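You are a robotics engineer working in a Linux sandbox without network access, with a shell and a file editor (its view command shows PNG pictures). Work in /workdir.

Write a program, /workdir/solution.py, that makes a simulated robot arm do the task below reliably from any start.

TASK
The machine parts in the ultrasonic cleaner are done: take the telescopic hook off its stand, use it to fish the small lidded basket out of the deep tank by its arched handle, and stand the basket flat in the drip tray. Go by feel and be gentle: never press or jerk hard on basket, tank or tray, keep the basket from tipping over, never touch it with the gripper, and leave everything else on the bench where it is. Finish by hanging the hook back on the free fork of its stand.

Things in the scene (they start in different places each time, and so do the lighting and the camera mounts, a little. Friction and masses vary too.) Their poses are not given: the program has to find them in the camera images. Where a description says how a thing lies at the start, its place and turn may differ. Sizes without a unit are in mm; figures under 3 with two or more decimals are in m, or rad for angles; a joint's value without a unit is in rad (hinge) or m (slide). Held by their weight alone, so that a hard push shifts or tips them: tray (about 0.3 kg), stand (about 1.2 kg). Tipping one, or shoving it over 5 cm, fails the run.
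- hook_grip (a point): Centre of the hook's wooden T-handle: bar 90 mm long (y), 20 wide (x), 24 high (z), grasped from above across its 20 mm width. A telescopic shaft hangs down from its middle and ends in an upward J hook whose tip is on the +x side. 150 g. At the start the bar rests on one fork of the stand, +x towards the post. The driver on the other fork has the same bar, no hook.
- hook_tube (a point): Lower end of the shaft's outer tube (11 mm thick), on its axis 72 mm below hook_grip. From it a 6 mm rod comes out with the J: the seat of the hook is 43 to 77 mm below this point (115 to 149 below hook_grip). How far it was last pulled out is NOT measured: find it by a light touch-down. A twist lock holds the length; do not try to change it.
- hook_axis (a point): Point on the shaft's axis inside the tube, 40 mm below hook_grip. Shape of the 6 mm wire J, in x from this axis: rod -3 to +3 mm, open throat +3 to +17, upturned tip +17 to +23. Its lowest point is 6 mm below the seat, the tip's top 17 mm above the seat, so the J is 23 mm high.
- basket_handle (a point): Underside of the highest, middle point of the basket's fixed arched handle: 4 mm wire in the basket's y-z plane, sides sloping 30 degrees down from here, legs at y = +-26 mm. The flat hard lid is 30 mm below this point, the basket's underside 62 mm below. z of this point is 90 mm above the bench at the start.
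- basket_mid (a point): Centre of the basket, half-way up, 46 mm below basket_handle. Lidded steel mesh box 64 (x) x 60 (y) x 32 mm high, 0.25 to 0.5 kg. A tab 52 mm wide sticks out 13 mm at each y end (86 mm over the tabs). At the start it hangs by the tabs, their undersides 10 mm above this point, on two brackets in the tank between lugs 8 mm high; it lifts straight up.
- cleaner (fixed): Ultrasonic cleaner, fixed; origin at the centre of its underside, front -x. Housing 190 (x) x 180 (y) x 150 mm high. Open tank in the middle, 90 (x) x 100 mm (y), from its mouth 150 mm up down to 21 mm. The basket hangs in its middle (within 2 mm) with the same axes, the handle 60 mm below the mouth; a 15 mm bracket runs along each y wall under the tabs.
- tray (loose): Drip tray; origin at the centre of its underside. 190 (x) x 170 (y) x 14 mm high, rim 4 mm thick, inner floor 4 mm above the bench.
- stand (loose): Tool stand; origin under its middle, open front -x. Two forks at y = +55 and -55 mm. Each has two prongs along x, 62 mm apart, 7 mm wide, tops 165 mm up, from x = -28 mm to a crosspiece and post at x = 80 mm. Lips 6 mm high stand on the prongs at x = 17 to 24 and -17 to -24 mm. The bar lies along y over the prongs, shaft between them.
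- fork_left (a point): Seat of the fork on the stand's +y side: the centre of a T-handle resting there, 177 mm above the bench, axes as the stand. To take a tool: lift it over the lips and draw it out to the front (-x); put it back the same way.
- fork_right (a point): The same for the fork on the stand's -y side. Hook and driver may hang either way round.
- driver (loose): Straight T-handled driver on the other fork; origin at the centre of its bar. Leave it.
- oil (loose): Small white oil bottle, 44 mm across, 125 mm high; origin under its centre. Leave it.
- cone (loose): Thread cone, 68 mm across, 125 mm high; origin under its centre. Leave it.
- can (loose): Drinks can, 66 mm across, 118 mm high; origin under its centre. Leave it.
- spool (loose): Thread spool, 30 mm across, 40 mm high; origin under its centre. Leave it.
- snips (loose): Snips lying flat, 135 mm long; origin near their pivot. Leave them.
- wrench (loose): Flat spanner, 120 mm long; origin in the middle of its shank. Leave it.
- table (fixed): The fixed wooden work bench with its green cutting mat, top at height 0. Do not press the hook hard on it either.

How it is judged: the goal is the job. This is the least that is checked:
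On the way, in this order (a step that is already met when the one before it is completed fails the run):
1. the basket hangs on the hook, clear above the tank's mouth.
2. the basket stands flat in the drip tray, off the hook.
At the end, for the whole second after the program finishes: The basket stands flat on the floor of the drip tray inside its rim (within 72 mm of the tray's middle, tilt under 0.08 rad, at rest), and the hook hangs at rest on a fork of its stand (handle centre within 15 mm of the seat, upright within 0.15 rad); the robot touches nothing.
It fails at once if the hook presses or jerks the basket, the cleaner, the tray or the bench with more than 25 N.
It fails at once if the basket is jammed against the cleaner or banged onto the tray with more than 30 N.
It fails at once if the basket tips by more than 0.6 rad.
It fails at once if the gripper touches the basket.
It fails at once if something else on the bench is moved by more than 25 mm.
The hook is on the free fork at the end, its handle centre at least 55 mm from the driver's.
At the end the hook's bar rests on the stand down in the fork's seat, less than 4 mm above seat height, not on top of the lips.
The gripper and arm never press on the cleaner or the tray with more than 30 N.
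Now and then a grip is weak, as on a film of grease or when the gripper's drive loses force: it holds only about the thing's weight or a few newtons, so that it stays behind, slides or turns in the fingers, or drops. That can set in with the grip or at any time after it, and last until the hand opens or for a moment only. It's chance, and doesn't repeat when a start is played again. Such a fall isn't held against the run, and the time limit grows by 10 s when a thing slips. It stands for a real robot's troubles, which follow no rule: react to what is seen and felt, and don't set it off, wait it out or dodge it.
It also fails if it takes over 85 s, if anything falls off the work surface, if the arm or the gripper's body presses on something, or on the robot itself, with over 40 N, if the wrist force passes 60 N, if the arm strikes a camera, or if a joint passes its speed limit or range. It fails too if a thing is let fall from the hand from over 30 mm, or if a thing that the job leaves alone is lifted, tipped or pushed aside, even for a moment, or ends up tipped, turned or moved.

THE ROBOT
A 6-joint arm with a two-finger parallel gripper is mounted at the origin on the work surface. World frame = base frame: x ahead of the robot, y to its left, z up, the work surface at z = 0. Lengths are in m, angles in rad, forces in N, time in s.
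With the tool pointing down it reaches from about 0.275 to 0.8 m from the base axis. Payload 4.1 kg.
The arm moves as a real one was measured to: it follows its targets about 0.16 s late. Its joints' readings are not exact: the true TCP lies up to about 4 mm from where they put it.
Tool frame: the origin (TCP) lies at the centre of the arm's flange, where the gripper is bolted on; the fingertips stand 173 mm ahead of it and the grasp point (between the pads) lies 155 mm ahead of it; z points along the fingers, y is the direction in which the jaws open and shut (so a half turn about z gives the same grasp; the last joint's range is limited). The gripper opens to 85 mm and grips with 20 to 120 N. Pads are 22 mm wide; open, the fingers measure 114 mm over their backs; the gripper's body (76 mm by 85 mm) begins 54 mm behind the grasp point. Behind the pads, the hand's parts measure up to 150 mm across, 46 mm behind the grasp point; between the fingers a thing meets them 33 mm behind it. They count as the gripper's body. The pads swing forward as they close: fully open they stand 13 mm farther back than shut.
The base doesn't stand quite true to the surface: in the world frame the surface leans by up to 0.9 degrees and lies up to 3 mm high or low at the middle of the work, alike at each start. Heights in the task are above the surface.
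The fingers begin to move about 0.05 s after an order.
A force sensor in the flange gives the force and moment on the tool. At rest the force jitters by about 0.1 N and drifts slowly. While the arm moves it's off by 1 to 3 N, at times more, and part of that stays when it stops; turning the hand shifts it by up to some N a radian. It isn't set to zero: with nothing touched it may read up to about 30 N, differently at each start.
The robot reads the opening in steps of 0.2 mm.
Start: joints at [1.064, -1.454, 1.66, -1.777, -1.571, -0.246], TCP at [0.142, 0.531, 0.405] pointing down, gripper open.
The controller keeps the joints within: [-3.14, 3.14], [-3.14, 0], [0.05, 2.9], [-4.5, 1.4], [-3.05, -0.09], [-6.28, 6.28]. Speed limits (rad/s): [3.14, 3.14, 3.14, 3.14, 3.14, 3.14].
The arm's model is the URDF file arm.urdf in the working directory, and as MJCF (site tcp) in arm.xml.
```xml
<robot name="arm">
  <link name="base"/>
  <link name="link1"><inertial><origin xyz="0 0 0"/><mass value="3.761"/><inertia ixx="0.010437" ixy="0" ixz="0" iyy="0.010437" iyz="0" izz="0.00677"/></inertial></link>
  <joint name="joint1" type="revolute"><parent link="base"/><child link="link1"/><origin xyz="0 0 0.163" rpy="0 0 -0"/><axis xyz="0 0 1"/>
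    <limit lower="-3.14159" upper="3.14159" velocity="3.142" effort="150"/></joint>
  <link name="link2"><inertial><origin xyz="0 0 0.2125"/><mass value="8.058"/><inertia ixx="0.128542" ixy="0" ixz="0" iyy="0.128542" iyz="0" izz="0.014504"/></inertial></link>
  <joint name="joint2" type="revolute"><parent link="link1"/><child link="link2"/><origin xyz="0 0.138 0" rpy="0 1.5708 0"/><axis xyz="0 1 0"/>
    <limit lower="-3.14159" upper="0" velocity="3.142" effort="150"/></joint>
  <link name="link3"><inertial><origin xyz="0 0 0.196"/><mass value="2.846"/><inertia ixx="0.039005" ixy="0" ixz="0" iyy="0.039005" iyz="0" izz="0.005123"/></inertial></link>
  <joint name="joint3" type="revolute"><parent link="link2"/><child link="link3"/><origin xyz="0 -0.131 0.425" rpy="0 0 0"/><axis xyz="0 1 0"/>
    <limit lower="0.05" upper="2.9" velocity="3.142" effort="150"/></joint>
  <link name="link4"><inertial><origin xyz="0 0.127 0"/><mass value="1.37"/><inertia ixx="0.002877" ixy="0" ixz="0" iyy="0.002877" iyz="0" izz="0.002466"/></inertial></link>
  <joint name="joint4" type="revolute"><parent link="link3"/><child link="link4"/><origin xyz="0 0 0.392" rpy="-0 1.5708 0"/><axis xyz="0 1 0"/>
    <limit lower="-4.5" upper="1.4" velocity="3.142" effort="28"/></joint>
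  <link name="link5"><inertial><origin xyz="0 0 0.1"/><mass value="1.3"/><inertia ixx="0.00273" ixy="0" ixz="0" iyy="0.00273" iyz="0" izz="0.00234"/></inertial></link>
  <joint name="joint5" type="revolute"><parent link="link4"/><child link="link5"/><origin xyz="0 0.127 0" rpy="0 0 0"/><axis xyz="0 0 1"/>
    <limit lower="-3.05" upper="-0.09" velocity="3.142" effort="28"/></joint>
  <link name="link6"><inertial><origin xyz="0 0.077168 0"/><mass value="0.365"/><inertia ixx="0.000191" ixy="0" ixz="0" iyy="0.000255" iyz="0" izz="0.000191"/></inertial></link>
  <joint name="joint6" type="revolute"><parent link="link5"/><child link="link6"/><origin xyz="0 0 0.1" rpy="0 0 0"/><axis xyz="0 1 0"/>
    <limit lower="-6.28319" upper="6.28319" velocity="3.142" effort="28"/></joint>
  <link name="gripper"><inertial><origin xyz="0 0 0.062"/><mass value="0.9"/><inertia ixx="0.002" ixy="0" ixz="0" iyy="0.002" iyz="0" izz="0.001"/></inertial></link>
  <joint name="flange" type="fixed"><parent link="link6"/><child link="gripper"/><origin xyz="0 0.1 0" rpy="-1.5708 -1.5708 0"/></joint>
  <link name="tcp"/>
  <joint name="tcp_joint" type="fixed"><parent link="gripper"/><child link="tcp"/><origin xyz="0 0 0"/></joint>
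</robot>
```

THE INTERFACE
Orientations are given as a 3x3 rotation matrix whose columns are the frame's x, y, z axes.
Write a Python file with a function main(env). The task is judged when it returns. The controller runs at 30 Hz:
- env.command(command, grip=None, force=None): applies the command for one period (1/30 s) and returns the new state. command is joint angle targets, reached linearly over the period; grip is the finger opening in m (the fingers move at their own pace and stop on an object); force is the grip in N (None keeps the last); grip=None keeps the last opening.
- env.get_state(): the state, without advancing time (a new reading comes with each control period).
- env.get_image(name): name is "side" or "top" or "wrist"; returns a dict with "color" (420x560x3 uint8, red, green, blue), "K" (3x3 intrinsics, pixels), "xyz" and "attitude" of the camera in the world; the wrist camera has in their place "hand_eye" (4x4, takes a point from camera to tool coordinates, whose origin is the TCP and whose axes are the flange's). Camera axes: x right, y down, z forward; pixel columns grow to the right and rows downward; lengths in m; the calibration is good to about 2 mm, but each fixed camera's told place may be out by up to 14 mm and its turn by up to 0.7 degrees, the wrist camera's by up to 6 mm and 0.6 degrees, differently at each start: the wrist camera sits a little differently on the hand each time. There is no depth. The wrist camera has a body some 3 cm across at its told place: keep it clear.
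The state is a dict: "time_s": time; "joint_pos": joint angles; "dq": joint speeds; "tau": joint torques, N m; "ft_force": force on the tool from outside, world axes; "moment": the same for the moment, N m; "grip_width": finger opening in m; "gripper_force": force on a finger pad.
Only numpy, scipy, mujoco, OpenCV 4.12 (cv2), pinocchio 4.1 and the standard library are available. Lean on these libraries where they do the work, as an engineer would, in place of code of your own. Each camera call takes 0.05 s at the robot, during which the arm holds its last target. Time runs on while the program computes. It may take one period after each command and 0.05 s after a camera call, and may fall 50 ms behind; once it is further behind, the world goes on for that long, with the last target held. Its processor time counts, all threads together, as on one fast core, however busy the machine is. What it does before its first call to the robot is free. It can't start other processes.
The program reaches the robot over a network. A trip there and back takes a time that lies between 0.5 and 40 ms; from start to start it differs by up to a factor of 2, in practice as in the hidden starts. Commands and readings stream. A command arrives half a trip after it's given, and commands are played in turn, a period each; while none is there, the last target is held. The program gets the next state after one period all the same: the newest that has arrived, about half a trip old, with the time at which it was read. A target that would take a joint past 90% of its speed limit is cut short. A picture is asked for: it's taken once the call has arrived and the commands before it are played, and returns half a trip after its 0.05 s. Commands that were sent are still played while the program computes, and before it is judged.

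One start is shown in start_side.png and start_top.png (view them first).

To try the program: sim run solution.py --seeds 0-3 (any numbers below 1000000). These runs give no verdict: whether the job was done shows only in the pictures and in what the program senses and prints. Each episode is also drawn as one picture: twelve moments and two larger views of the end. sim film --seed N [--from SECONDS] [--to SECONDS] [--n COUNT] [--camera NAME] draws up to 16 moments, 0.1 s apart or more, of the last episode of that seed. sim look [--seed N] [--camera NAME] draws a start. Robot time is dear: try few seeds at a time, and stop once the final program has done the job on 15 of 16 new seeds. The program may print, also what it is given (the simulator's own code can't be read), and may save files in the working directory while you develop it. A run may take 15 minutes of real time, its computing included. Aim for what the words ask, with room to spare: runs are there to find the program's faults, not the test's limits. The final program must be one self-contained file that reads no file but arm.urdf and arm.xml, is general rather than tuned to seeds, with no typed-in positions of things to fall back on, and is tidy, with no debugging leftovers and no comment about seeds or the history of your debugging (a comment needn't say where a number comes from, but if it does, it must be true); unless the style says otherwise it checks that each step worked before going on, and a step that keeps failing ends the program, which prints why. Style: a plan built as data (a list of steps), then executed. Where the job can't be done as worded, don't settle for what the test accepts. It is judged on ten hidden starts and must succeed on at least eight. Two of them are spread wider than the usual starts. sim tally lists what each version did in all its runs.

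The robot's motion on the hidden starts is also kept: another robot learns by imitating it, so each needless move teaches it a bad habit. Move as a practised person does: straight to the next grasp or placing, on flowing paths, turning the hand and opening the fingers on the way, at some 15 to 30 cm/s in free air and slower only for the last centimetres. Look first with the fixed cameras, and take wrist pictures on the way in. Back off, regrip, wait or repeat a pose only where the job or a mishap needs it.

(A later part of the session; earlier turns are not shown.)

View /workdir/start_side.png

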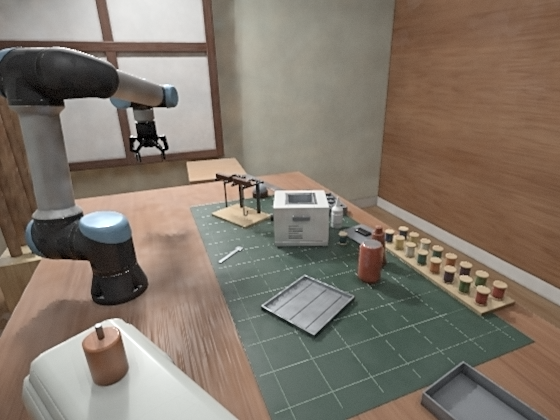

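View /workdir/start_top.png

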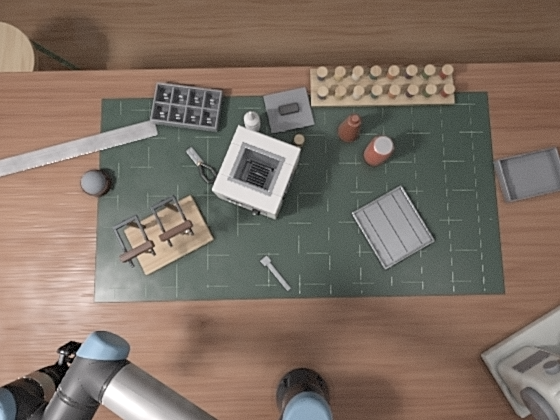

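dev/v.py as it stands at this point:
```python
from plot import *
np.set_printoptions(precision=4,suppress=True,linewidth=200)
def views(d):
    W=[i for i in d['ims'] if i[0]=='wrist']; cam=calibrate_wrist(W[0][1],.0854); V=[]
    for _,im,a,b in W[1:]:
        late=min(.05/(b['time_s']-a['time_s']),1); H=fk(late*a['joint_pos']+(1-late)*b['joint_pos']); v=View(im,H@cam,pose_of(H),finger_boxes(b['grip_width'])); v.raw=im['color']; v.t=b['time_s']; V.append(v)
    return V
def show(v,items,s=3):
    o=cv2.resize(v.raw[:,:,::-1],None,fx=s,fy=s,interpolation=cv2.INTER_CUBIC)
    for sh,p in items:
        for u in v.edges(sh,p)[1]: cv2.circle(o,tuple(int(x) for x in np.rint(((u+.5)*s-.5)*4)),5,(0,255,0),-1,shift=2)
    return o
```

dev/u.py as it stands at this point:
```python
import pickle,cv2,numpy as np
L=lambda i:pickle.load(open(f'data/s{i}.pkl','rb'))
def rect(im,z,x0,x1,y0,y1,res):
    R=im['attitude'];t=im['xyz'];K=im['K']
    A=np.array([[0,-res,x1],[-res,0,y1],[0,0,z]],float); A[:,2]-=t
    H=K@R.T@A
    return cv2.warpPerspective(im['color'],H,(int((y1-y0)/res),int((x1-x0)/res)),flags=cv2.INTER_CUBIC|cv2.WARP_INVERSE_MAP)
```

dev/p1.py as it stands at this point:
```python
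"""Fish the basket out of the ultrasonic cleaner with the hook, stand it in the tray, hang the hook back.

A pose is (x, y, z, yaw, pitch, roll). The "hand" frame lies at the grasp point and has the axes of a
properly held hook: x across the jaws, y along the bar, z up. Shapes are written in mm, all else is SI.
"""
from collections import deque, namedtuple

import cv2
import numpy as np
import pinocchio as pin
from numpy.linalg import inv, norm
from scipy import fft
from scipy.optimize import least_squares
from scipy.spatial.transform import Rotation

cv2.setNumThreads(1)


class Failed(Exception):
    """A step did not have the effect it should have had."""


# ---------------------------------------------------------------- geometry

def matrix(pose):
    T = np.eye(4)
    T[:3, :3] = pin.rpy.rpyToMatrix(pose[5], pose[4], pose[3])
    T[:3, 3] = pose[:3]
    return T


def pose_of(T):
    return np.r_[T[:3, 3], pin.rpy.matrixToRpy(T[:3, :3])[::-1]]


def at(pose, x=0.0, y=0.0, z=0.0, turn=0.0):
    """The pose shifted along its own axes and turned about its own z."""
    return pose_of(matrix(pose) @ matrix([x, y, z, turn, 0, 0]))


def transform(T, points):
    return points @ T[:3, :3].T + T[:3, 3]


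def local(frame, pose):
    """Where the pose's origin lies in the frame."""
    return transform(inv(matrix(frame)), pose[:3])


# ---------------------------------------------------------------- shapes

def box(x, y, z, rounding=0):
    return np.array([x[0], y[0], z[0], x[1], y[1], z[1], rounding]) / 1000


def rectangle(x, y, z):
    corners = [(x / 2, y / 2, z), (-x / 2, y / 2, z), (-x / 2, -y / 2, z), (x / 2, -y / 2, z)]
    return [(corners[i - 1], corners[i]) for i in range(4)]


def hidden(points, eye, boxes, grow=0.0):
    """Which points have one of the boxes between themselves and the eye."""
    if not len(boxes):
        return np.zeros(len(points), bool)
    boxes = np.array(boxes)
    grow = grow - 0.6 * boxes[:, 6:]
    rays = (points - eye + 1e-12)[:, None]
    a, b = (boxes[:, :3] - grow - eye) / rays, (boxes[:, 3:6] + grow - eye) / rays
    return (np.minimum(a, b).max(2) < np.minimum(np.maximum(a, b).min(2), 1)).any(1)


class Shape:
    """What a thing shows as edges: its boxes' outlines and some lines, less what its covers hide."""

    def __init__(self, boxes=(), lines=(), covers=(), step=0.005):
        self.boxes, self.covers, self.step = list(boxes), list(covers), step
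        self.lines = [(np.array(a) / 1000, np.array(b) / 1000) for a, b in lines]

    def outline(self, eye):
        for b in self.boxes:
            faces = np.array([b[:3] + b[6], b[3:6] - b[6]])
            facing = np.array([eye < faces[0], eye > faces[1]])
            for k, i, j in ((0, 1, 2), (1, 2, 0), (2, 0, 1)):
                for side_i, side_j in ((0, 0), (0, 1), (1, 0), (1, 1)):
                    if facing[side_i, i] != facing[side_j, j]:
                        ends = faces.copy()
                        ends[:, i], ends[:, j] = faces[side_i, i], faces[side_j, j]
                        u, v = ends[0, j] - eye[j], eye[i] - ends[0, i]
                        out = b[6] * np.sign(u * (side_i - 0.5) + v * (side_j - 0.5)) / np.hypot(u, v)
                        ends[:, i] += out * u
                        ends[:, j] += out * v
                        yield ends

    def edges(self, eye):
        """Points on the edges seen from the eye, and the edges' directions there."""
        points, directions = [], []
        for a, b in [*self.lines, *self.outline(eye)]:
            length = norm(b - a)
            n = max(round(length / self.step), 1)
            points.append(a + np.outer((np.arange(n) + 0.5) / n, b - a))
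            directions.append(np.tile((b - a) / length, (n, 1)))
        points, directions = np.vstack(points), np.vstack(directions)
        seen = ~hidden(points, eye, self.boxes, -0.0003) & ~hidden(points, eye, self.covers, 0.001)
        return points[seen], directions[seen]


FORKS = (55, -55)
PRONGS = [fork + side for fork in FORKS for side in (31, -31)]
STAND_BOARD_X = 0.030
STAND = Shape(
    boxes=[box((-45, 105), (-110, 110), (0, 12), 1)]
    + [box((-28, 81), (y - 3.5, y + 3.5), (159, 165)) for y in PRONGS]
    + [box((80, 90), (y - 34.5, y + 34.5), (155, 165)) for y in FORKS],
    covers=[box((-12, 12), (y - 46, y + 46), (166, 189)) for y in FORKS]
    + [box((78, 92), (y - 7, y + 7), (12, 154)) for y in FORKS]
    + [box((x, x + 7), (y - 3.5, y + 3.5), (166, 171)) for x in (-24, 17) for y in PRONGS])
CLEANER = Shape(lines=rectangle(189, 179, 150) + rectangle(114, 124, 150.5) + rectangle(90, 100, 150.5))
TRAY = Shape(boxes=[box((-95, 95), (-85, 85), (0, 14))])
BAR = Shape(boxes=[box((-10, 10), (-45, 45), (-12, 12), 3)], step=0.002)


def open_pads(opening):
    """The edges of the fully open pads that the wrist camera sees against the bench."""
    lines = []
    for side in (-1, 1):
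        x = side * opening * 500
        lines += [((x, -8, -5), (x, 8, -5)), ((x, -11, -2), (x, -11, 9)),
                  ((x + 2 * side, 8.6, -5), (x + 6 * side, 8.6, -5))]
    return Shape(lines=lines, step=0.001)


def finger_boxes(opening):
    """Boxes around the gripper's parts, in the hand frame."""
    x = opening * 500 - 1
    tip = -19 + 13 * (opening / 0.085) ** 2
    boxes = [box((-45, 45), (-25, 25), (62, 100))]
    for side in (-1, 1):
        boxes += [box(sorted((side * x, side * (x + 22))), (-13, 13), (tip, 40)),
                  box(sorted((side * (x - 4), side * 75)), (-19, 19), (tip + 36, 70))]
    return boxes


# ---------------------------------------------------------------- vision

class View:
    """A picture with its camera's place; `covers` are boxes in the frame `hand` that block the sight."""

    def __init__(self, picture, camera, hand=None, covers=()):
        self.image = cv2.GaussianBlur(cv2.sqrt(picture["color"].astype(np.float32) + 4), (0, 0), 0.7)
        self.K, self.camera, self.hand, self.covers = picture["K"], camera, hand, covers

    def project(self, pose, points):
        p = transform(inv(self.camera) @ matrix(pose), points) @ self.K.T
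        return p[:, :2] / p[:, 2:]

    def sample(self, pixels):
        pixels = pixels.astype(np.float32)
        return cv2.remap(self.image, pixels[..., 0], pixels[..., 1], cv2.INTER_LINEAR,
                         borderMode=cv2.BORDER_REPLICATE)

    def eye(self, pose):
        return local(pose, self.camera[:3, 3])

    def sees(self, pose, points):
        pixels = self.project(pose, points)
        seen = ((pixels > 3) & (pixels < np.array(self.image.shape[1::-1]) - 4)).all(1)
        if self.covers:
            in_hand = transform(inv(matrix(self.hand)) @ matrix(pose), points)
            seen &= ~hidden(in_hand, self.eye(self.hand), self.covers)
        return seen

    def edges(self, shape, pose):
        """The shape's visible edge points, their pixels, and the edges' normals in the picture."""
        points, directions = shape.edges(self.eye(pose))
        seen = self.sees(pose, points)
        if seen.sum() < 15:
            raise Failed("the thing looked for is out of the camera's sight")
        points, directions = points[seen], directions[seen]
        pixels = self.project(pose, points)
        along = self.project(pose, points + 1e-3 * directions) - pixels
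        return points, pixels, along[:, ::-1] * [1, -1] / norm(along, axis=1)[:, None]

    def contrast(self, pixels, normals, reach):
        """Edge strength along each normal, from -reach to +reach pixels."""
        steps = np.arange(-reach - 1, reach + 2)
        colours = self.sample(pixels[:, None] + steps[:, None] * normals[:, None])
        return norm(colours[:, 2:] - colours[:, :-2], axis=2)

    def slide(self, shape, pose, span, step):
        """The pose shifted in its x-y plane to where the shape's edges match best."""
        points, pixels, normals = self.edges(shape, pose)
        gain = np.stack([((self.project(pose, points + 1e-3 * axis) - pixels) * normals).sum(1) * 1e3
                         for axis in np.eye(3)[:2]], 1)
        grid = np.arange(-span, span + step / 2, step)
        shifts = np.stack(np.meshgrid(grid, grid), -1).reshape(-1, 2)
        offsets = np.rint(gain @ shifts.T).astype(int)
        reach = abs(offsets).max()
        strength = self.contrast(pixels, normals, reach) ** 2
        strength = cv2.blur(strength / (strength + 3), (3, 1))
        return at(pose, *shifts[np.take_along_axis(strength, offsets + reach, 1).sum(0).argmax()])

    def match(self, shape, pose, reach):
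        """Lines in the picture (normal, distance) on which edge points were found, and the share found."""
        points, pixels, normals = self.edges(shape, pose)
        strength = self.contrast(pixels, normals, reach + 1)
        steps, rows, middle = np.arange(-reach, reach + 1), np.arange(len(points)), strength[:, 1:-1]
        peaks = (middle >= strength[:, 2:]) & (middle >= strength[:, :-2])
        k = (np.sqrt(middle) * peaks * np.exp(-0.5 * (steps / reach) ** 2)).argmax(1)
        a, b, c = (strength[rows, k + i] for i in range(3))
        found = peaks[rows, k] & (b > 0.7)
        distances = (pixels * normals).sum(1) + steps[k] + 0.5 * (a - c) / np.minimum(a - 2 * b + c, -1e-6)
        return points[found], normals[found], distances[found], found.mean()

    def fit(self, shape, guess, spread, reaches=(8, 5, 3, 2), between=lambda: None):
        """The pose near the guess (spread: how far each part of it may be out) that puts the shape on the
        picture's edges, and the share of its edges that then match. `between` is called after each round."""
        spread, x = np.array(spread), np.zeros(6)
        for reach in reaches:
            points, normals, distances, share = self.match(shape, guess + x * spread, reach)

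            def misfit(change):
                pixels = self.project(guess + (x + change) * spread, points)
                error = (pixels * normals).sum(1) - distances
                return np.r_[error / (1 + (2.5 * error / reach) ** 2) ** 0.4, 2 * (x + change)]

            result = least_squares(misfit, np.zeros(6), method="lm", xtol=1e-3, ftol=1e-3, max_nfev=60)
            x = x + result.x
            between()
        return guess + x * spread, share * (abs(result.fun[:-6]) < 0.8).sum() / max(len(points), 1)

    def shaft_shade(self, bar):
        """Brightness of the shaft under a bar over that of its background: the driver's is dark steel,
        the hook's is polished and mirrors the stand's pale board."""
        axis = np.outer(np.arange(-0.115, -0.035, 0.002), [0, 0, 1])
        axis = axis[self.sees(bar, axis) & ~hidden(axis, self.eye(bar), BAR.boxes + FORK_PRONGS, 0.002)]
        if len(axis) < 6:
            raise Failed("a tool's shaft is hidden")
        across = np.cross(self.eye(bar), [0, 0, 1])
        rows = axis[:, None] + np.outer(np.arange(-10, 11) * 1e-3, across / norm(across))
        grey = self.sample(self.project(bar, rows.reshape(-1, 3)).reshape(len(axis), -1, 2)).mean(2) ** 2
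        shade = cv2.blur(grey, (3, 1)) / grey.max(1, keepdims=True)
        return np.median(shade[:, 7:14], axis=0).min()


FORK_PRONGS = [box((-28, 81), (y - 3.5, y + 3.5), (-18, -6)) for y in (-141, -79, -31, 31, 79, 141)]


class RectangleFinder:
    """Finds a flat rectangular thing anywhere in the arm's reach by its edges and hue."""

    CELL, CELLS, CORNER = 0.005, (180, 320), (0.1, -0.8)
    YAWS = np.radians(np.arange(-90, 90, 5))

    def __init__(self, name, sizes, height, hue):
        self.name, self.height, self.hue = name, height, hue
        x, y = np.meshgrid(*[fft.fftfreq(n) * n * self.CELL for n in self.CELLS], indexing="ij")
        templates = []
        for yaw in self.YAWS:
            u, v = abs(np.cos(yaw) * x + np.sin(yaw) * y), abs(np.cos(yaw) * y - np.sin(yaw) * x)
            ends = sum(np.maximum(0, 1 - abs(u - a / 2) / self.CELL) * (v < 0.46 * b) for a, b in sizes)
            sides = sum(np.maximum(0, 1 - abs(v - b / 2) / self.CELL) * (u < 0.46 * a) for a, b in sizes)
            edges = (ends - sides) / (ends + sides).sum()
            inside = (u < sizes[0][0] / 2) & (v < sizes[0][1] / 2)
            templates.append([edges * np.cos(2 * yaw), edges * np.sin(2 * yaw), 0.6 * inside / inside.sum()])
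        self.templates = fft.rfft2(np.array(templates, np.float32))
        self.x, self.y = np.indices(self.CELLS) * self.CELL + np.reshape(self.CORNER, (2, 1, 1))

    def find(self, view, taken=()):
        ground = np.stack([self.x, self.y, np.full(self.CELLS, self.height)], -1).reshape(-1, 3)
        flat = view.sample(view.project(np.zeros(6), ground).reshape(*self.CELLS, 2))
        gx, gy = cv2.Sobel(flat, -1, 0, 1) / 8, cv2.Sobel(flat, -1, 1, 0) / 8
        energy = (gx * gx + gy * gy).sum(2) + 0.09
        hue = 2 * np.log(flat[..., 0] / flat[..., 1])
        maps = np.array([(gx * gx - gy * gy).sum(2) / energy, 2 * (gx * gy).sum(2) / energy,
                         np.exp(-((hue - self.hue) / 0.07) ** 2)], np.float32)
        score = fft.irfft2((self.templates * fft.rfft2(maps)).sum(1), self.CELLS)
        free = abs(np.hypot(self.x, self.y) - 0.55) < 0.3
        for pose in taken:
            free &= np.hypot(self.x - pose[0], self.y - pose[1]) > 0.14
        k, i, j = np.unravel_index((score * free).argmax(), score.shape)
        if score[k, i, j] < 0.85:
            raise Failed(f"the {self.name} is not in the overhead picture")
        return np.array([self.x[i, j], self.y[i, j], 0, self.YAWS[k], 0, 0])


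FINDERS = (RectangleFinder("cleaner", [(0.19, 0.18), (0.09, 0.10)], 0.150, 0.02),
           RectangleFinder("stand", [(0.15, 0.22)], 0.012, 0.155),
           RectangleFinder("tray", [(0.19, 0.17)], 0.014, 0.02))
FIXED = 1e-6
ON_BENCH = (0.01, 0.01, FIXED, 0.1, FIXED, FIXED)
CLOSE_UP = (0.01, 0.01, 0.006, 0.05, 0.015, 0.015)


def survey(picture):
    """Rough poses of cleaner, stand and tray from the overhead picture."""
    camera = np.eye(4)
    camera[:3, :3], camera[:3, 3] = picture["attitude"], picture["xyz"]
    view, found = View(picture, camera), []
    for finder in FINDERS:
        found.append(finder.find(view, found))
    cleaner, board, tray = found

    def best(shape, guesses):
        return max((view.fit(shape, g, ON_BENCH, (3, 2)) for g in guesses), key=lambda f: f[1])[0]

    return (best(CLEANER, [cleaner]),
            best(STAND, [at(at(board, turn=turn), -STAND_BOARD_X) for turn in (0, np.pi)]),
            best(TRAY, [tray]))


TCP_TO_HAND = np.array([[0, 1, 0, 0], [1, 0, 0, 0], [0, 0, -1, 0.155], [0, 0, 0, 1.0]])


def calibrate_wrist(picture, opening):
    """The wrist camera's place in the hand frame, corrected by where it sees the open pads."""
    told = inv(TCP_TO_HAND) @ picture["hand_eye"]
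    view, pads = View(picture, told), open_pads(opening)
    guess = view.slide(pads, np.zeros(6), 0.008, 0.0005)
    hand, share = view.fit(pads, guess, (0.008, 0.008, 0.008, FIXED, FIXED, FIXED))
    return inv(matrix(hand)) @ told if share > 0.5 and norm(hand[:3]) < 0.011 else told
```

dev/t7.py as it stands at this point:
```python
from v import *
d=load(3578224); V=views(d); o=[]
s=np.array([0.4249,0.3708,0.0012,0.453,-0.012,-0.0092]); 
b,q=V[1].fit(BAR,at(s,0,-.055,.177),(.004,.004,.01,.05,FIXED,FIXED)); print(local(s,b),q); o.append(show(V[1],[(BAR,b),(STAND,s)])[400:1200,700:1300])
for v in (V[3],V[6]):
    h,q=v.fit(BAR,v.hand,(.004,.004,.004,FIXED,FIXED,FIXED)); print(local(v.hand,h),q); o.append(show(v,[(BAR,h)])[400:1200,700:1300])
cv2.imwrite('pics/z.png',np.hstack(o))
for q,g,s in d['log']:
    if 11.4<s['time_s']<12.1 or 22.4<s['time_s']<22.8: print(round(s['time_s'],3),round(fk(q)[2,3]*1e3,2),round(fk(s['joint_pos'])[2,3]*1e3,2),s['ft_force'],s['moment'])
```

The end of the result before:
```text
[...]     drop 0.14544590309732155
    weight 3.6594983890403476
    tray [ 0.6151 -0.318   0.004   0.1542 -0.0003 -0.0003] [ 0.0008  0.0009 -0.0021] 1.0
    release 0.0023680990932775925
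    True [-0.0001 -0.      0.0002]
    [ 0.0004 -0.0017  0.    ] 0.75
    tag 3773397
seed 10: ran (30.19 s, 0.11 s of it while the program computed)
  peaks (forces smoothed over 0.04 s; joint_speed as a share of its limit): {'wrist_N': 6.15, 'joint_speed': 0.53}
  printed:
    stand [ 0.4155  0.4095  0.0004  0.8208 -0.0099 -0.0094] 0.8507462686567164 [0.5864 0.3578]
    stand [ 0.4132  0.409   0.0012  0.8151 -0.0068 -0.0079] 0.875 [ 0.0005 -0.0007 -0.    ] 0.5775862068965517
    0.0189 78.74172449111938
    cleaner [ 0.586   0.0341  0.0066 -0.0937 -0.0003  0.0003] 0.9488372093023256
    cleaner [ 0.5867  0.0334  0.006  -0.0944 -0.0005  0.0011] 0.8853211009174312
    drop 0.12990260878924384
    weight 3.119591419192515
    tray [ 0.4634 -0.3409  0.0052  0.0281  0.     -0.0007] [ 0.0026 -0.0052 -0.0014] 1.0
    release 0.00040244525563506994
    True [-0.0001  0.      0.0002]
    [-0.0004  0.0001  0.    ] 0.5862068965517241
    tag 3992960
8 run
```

```bash
cd /workdir; python dev/plot.py 3605196
```

View /workdir/pics/p.png

View /workdir/pics/w.png

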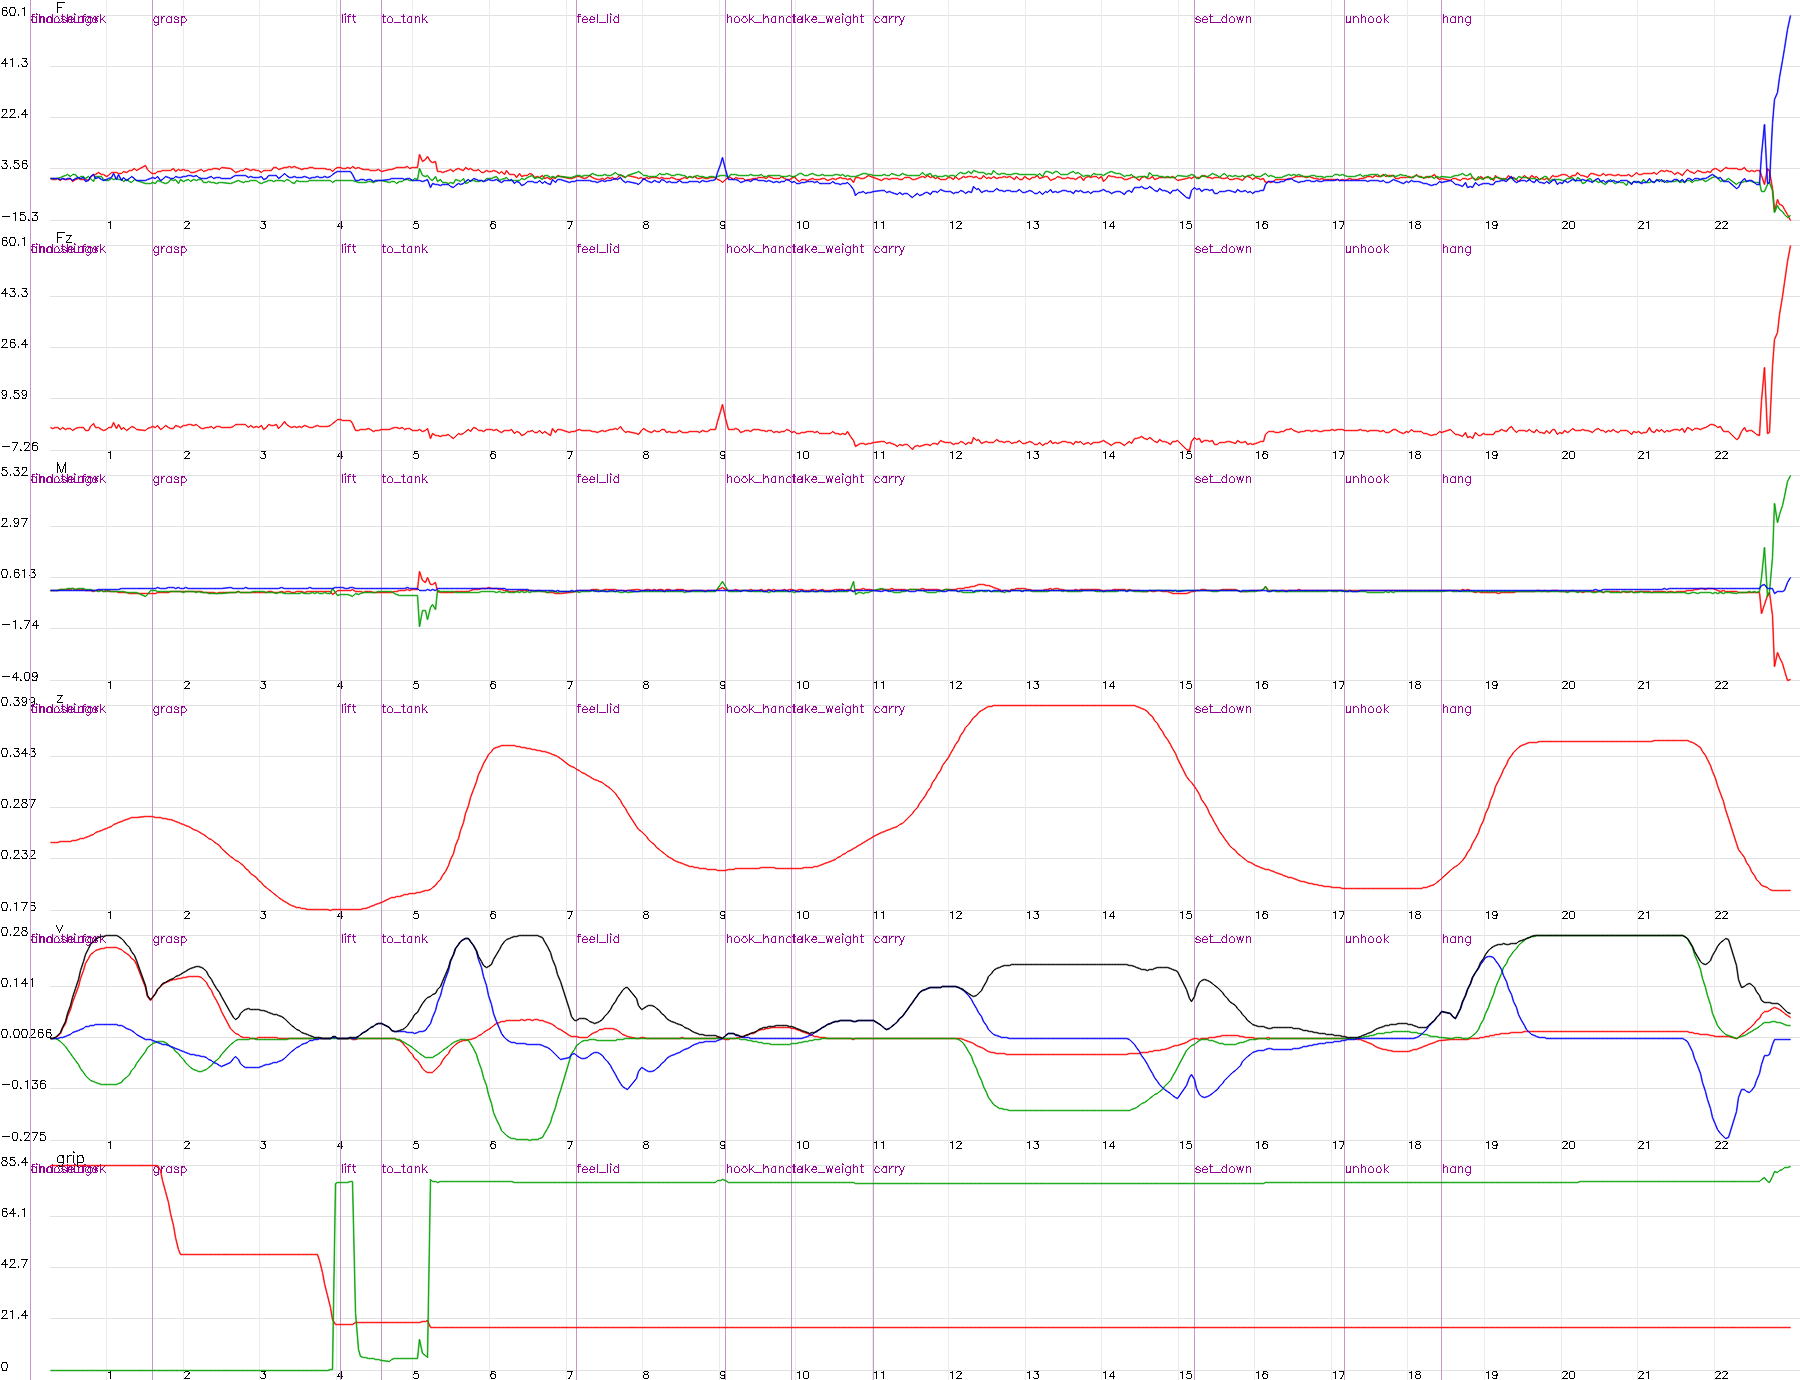

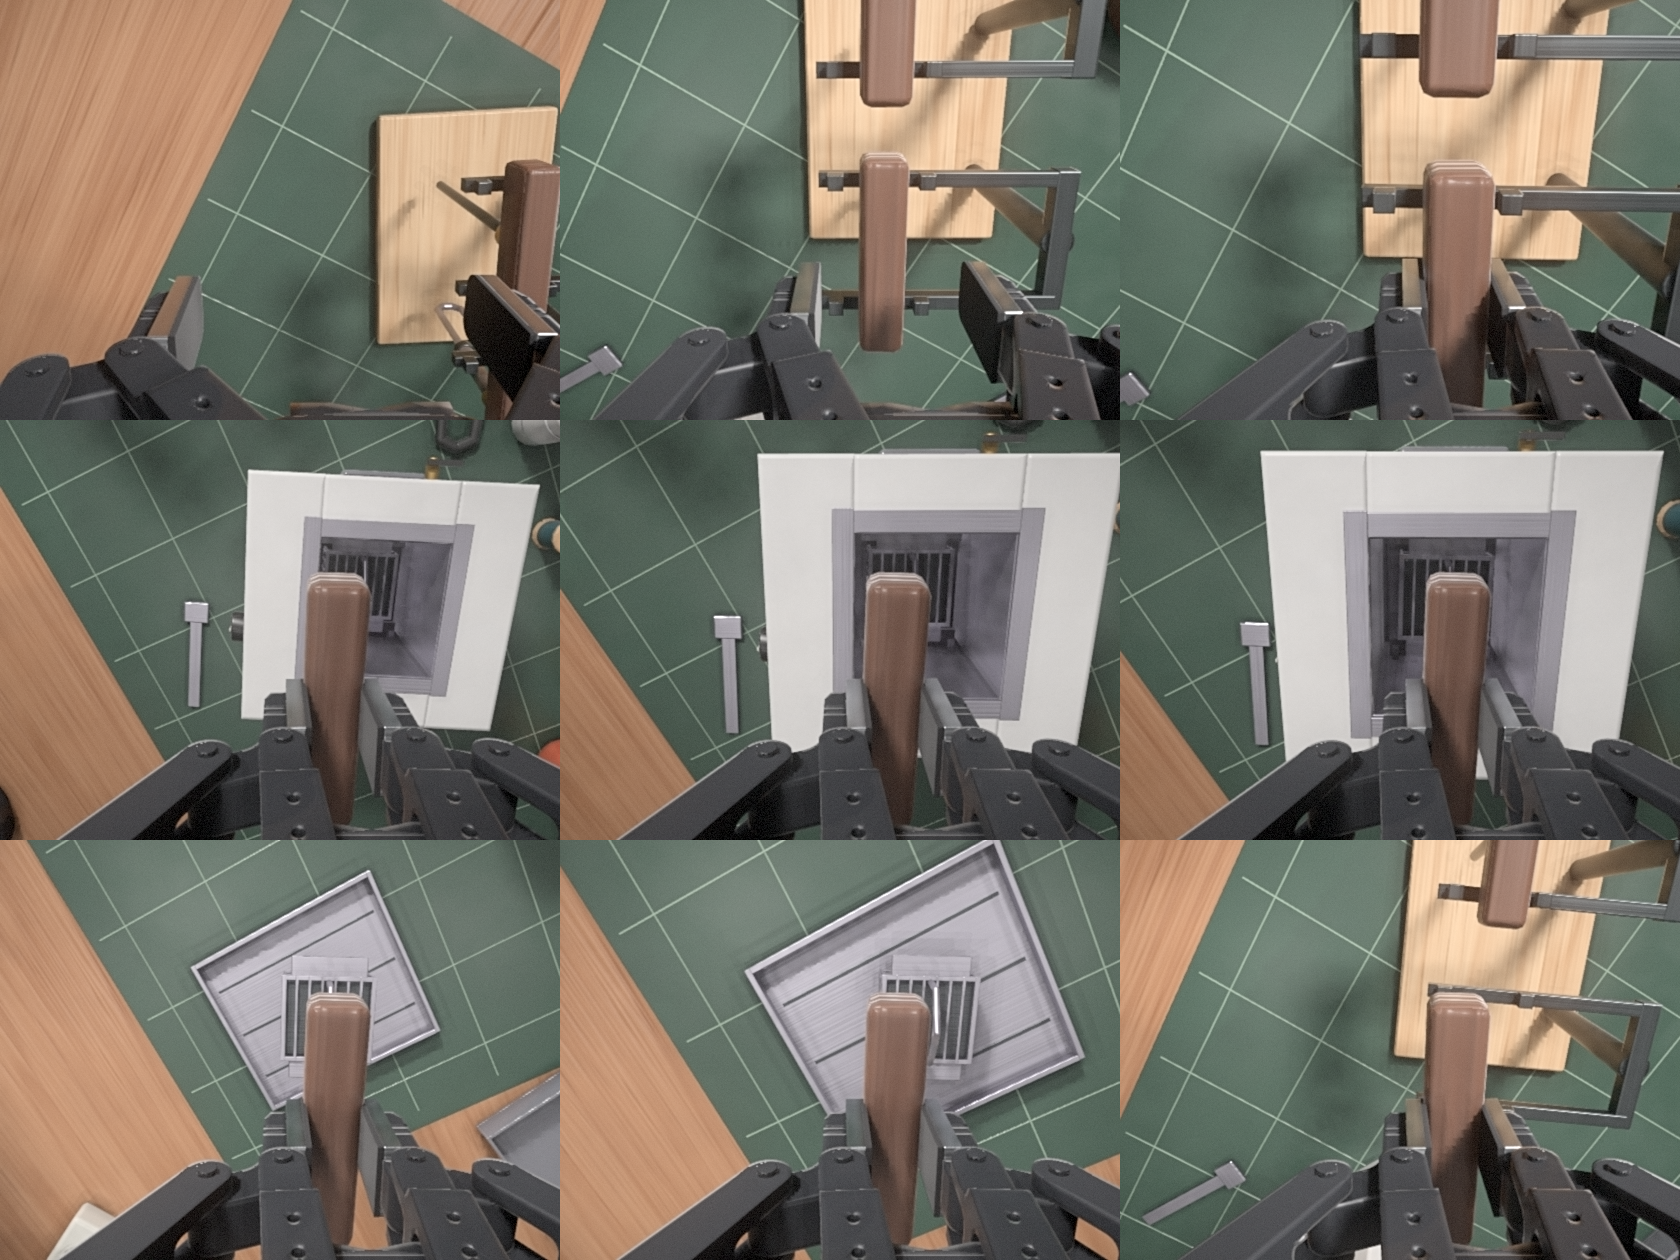

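```bash
cd /workdir; python - <<'E'
s=open('dev/p1.py').read()
a=s.index('    def slide(self'); b=s.index('    def match(self')
s=s[:a]+'''    def search(self, shape, guesses, spans, step):
        """Of the guesses, each shifted by up to `spans` along its axes, the pose whose edges match best."""
        grids = [np.arange(-span, span + step / 2, step) for span in spans]
        shifts = np.stack(np.meshgrid(*grids), -1).reshape(-1, 3)
        found = []
        for pose in guesses:
            points, pixels, normals = self.edges(shape, pose)
            gain = np.stack([((self.project(pose, points + 1e-3 * axis) - pixels) * normals).sum(1) * 1e3
                             for axis in np.eye(3)], 1)
            offsets = np.rint(gain @ shifts.T).astype(int)
            reach = abs(offsets).max()
            strength = self.contrast(pixels, normals, reach) ** 2
            strength = cv2.blur(strength / (strength + 3), (3, 1))
            scores = np.take_along_axis(strength, offsets + reach, 1).mean(0)
            found.append((scores.max(), at(pose, *shifts[scores.argmax()])))
        return max(found, key=lambda f: f[0])[1]

    def by_hue(self):
        """This view with the brown of a handle standing out and the edges between greys played down."""
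        view = copy(self)
        hue = 2 * cv2.log(self.image[..., 0] / self.image[..., 1])
        view.image = np.dstack([0.4 * self.image[..., 1], 16 * np.clip(hue, 0.03, 0.3)]).astype(np.float32)
        return view

'''+s[b:]
s=s.replace("from collections import deque, namedtuple\n","from collections import deque, namedtuple\nfrom copy import copy\n")
s=s.replace("guess = view.slide(pads, np.zeros(6), 0.008, 0.0005)","guess = view.search(pads, [at(np.zeros(6), z=z) for z in np.arange(-8, 9, 2) * 1e-3], (0.009, 0.009, 0), 0.0005)")
s=s.replace("(0.008, 0.008, 0.008, FIXED, FIXED, FIXED))","(0.008, 0.008, 0.008, FIXED, FIXED, FIXED), (4, 3, 2))").replace("< 0.011 else","< 0.013 else")
open('dev/p1.py','w').write(s)
E
cat > dev/t7.py <<'E'
from v import *; from u import L
for i in range(14):
    d=L(i); c=calibrate_wrist(d['wrist'],.0854); print(i,(c-inv(TCP_TO_HAND)@d['wrist']['hand_eye'])[:3,3]*1e3)
import time
o=[]
for f in sorted(glob.glob('data/run_*')):
    d=pickle.load(open(f,'rb')); V=views(d); print(f)
    for v in V[2:9]:
        t=time.process_time(); w=v.by_hue(); w.camera=inv(matrix(v.hand))@v.camera; w.hand=np.zeros(6)
        g=w.search(BAR,[np.array([0,0,z,0,0,r]) for z in (-.024,-.012,0,.012) for r in (-.3,-.15,0,.15,.3)],(0,.012,.006),.001)
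        h,q=w.fit(BAR,g,(.0005,.004,.004,FIXED,FIXED,.1),(4,3,2))
        h2,q2=w.fit(BAR,np.zeros(6),(.0005,.004,.004,FIXED,FIXED,.02),(3,2))
        print('  ',np.round(h[[0,1,2,5]]*1e3,1),round(q,2),'|',np.round(h2[[0,1,2,5]]*1e3,1),round(q2,2),round(time.process_time()-t,3))
    for v in V[2:7:2]:
        w=v.by_hue(); o.append(np.uint8(w.image[120:380,260:420,1]*50))
cv2.imwrite('pics/z.png',np.vstack([np.hstack(o[i:i+10]) for i in (0,10,20)]))
E
python dev/t7.py
```

View /workdir/pics/z.png

```text
0 [-1.1021  2.7    -0.8012]
1 [ 4.7582  1.7185 -0.1565]
2 [-0.1296  4.0362  1.2052]
3 [ 0.5041 -0.9523 -1.6692]
4 [ 0.5891 -1.7075  5.4377]
5 [-0.6094 -4.5944  2.961 ]
6 [-1.0494 -0.5555 -3.574 ]
7 [ 2.4328 -0.5218 -0.7631]
8 [ 2.9355  1.1241 -0.7149]
9 [-1.6624 -0.5328 -0.9101]
10 [4.5375 2.8862 3.6474]
11 [-1.0107  4.2859  2.196 ]
12 [ 1.2513 -2.5452 -2.965 ]
13 [-2.2663 -0.2058 -2.1877]
data/run_3527147.pkl
Traceback (most recent call last):
  File "/workdir/dev/t7.py", line 10, in <module>
    g=w.search(BAR,[np.array([0,0,z,0,0,r]) for z in (-.024,-.012,0,.012) for r in (-.3,-.15,0,.15,.3)],(0,.012,.006),.001)
  File "/workdir/dev/p1.py", line 196, in search
    points, pixels, normals = self.edges(shape, pose)
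                              ~~~~~~~~~~^^^^^^^^^^^^^
  File "/workdir/dev/p1.py", line 175, in edges
    points, directions = shape.edges(self.eye(pose))
                                     ~~~~~~~~^^^^^^
  File "/workdir/dev/p1.py", line 163, in eye
    return local(pose, self.camera[:3, 3])
  File "/workdir/dev/p1.py", line 48, in local
    return transform(inv(matrix(frame)), pose[:3])
                         ~~~~~~^^^^^^^
  File "/workdir/dev/p1.py", line 28, in matrix
    T[:3, :3] = pin.rpy.rpyToMatrix(pose[5], pose[4], pose[3])
                ~~~~~~~~~~~~~~~~~~~^^^^^^^^^^^^^^^^^^^^^^^^^^^
Boost.Python.ArgumentError: Python argument types in
    None.rpyToMatrix(numpy.int64, numpy.int64, numpy.int64)
did not match C++ signature:
    rpyToMatrix(Eigen::MatrixBase<Eigen::Matrix<double, 3, 1, 0, 3, 1> > rpy)
    rpyToMatrix(double roll, double pitch, double yaw)
```

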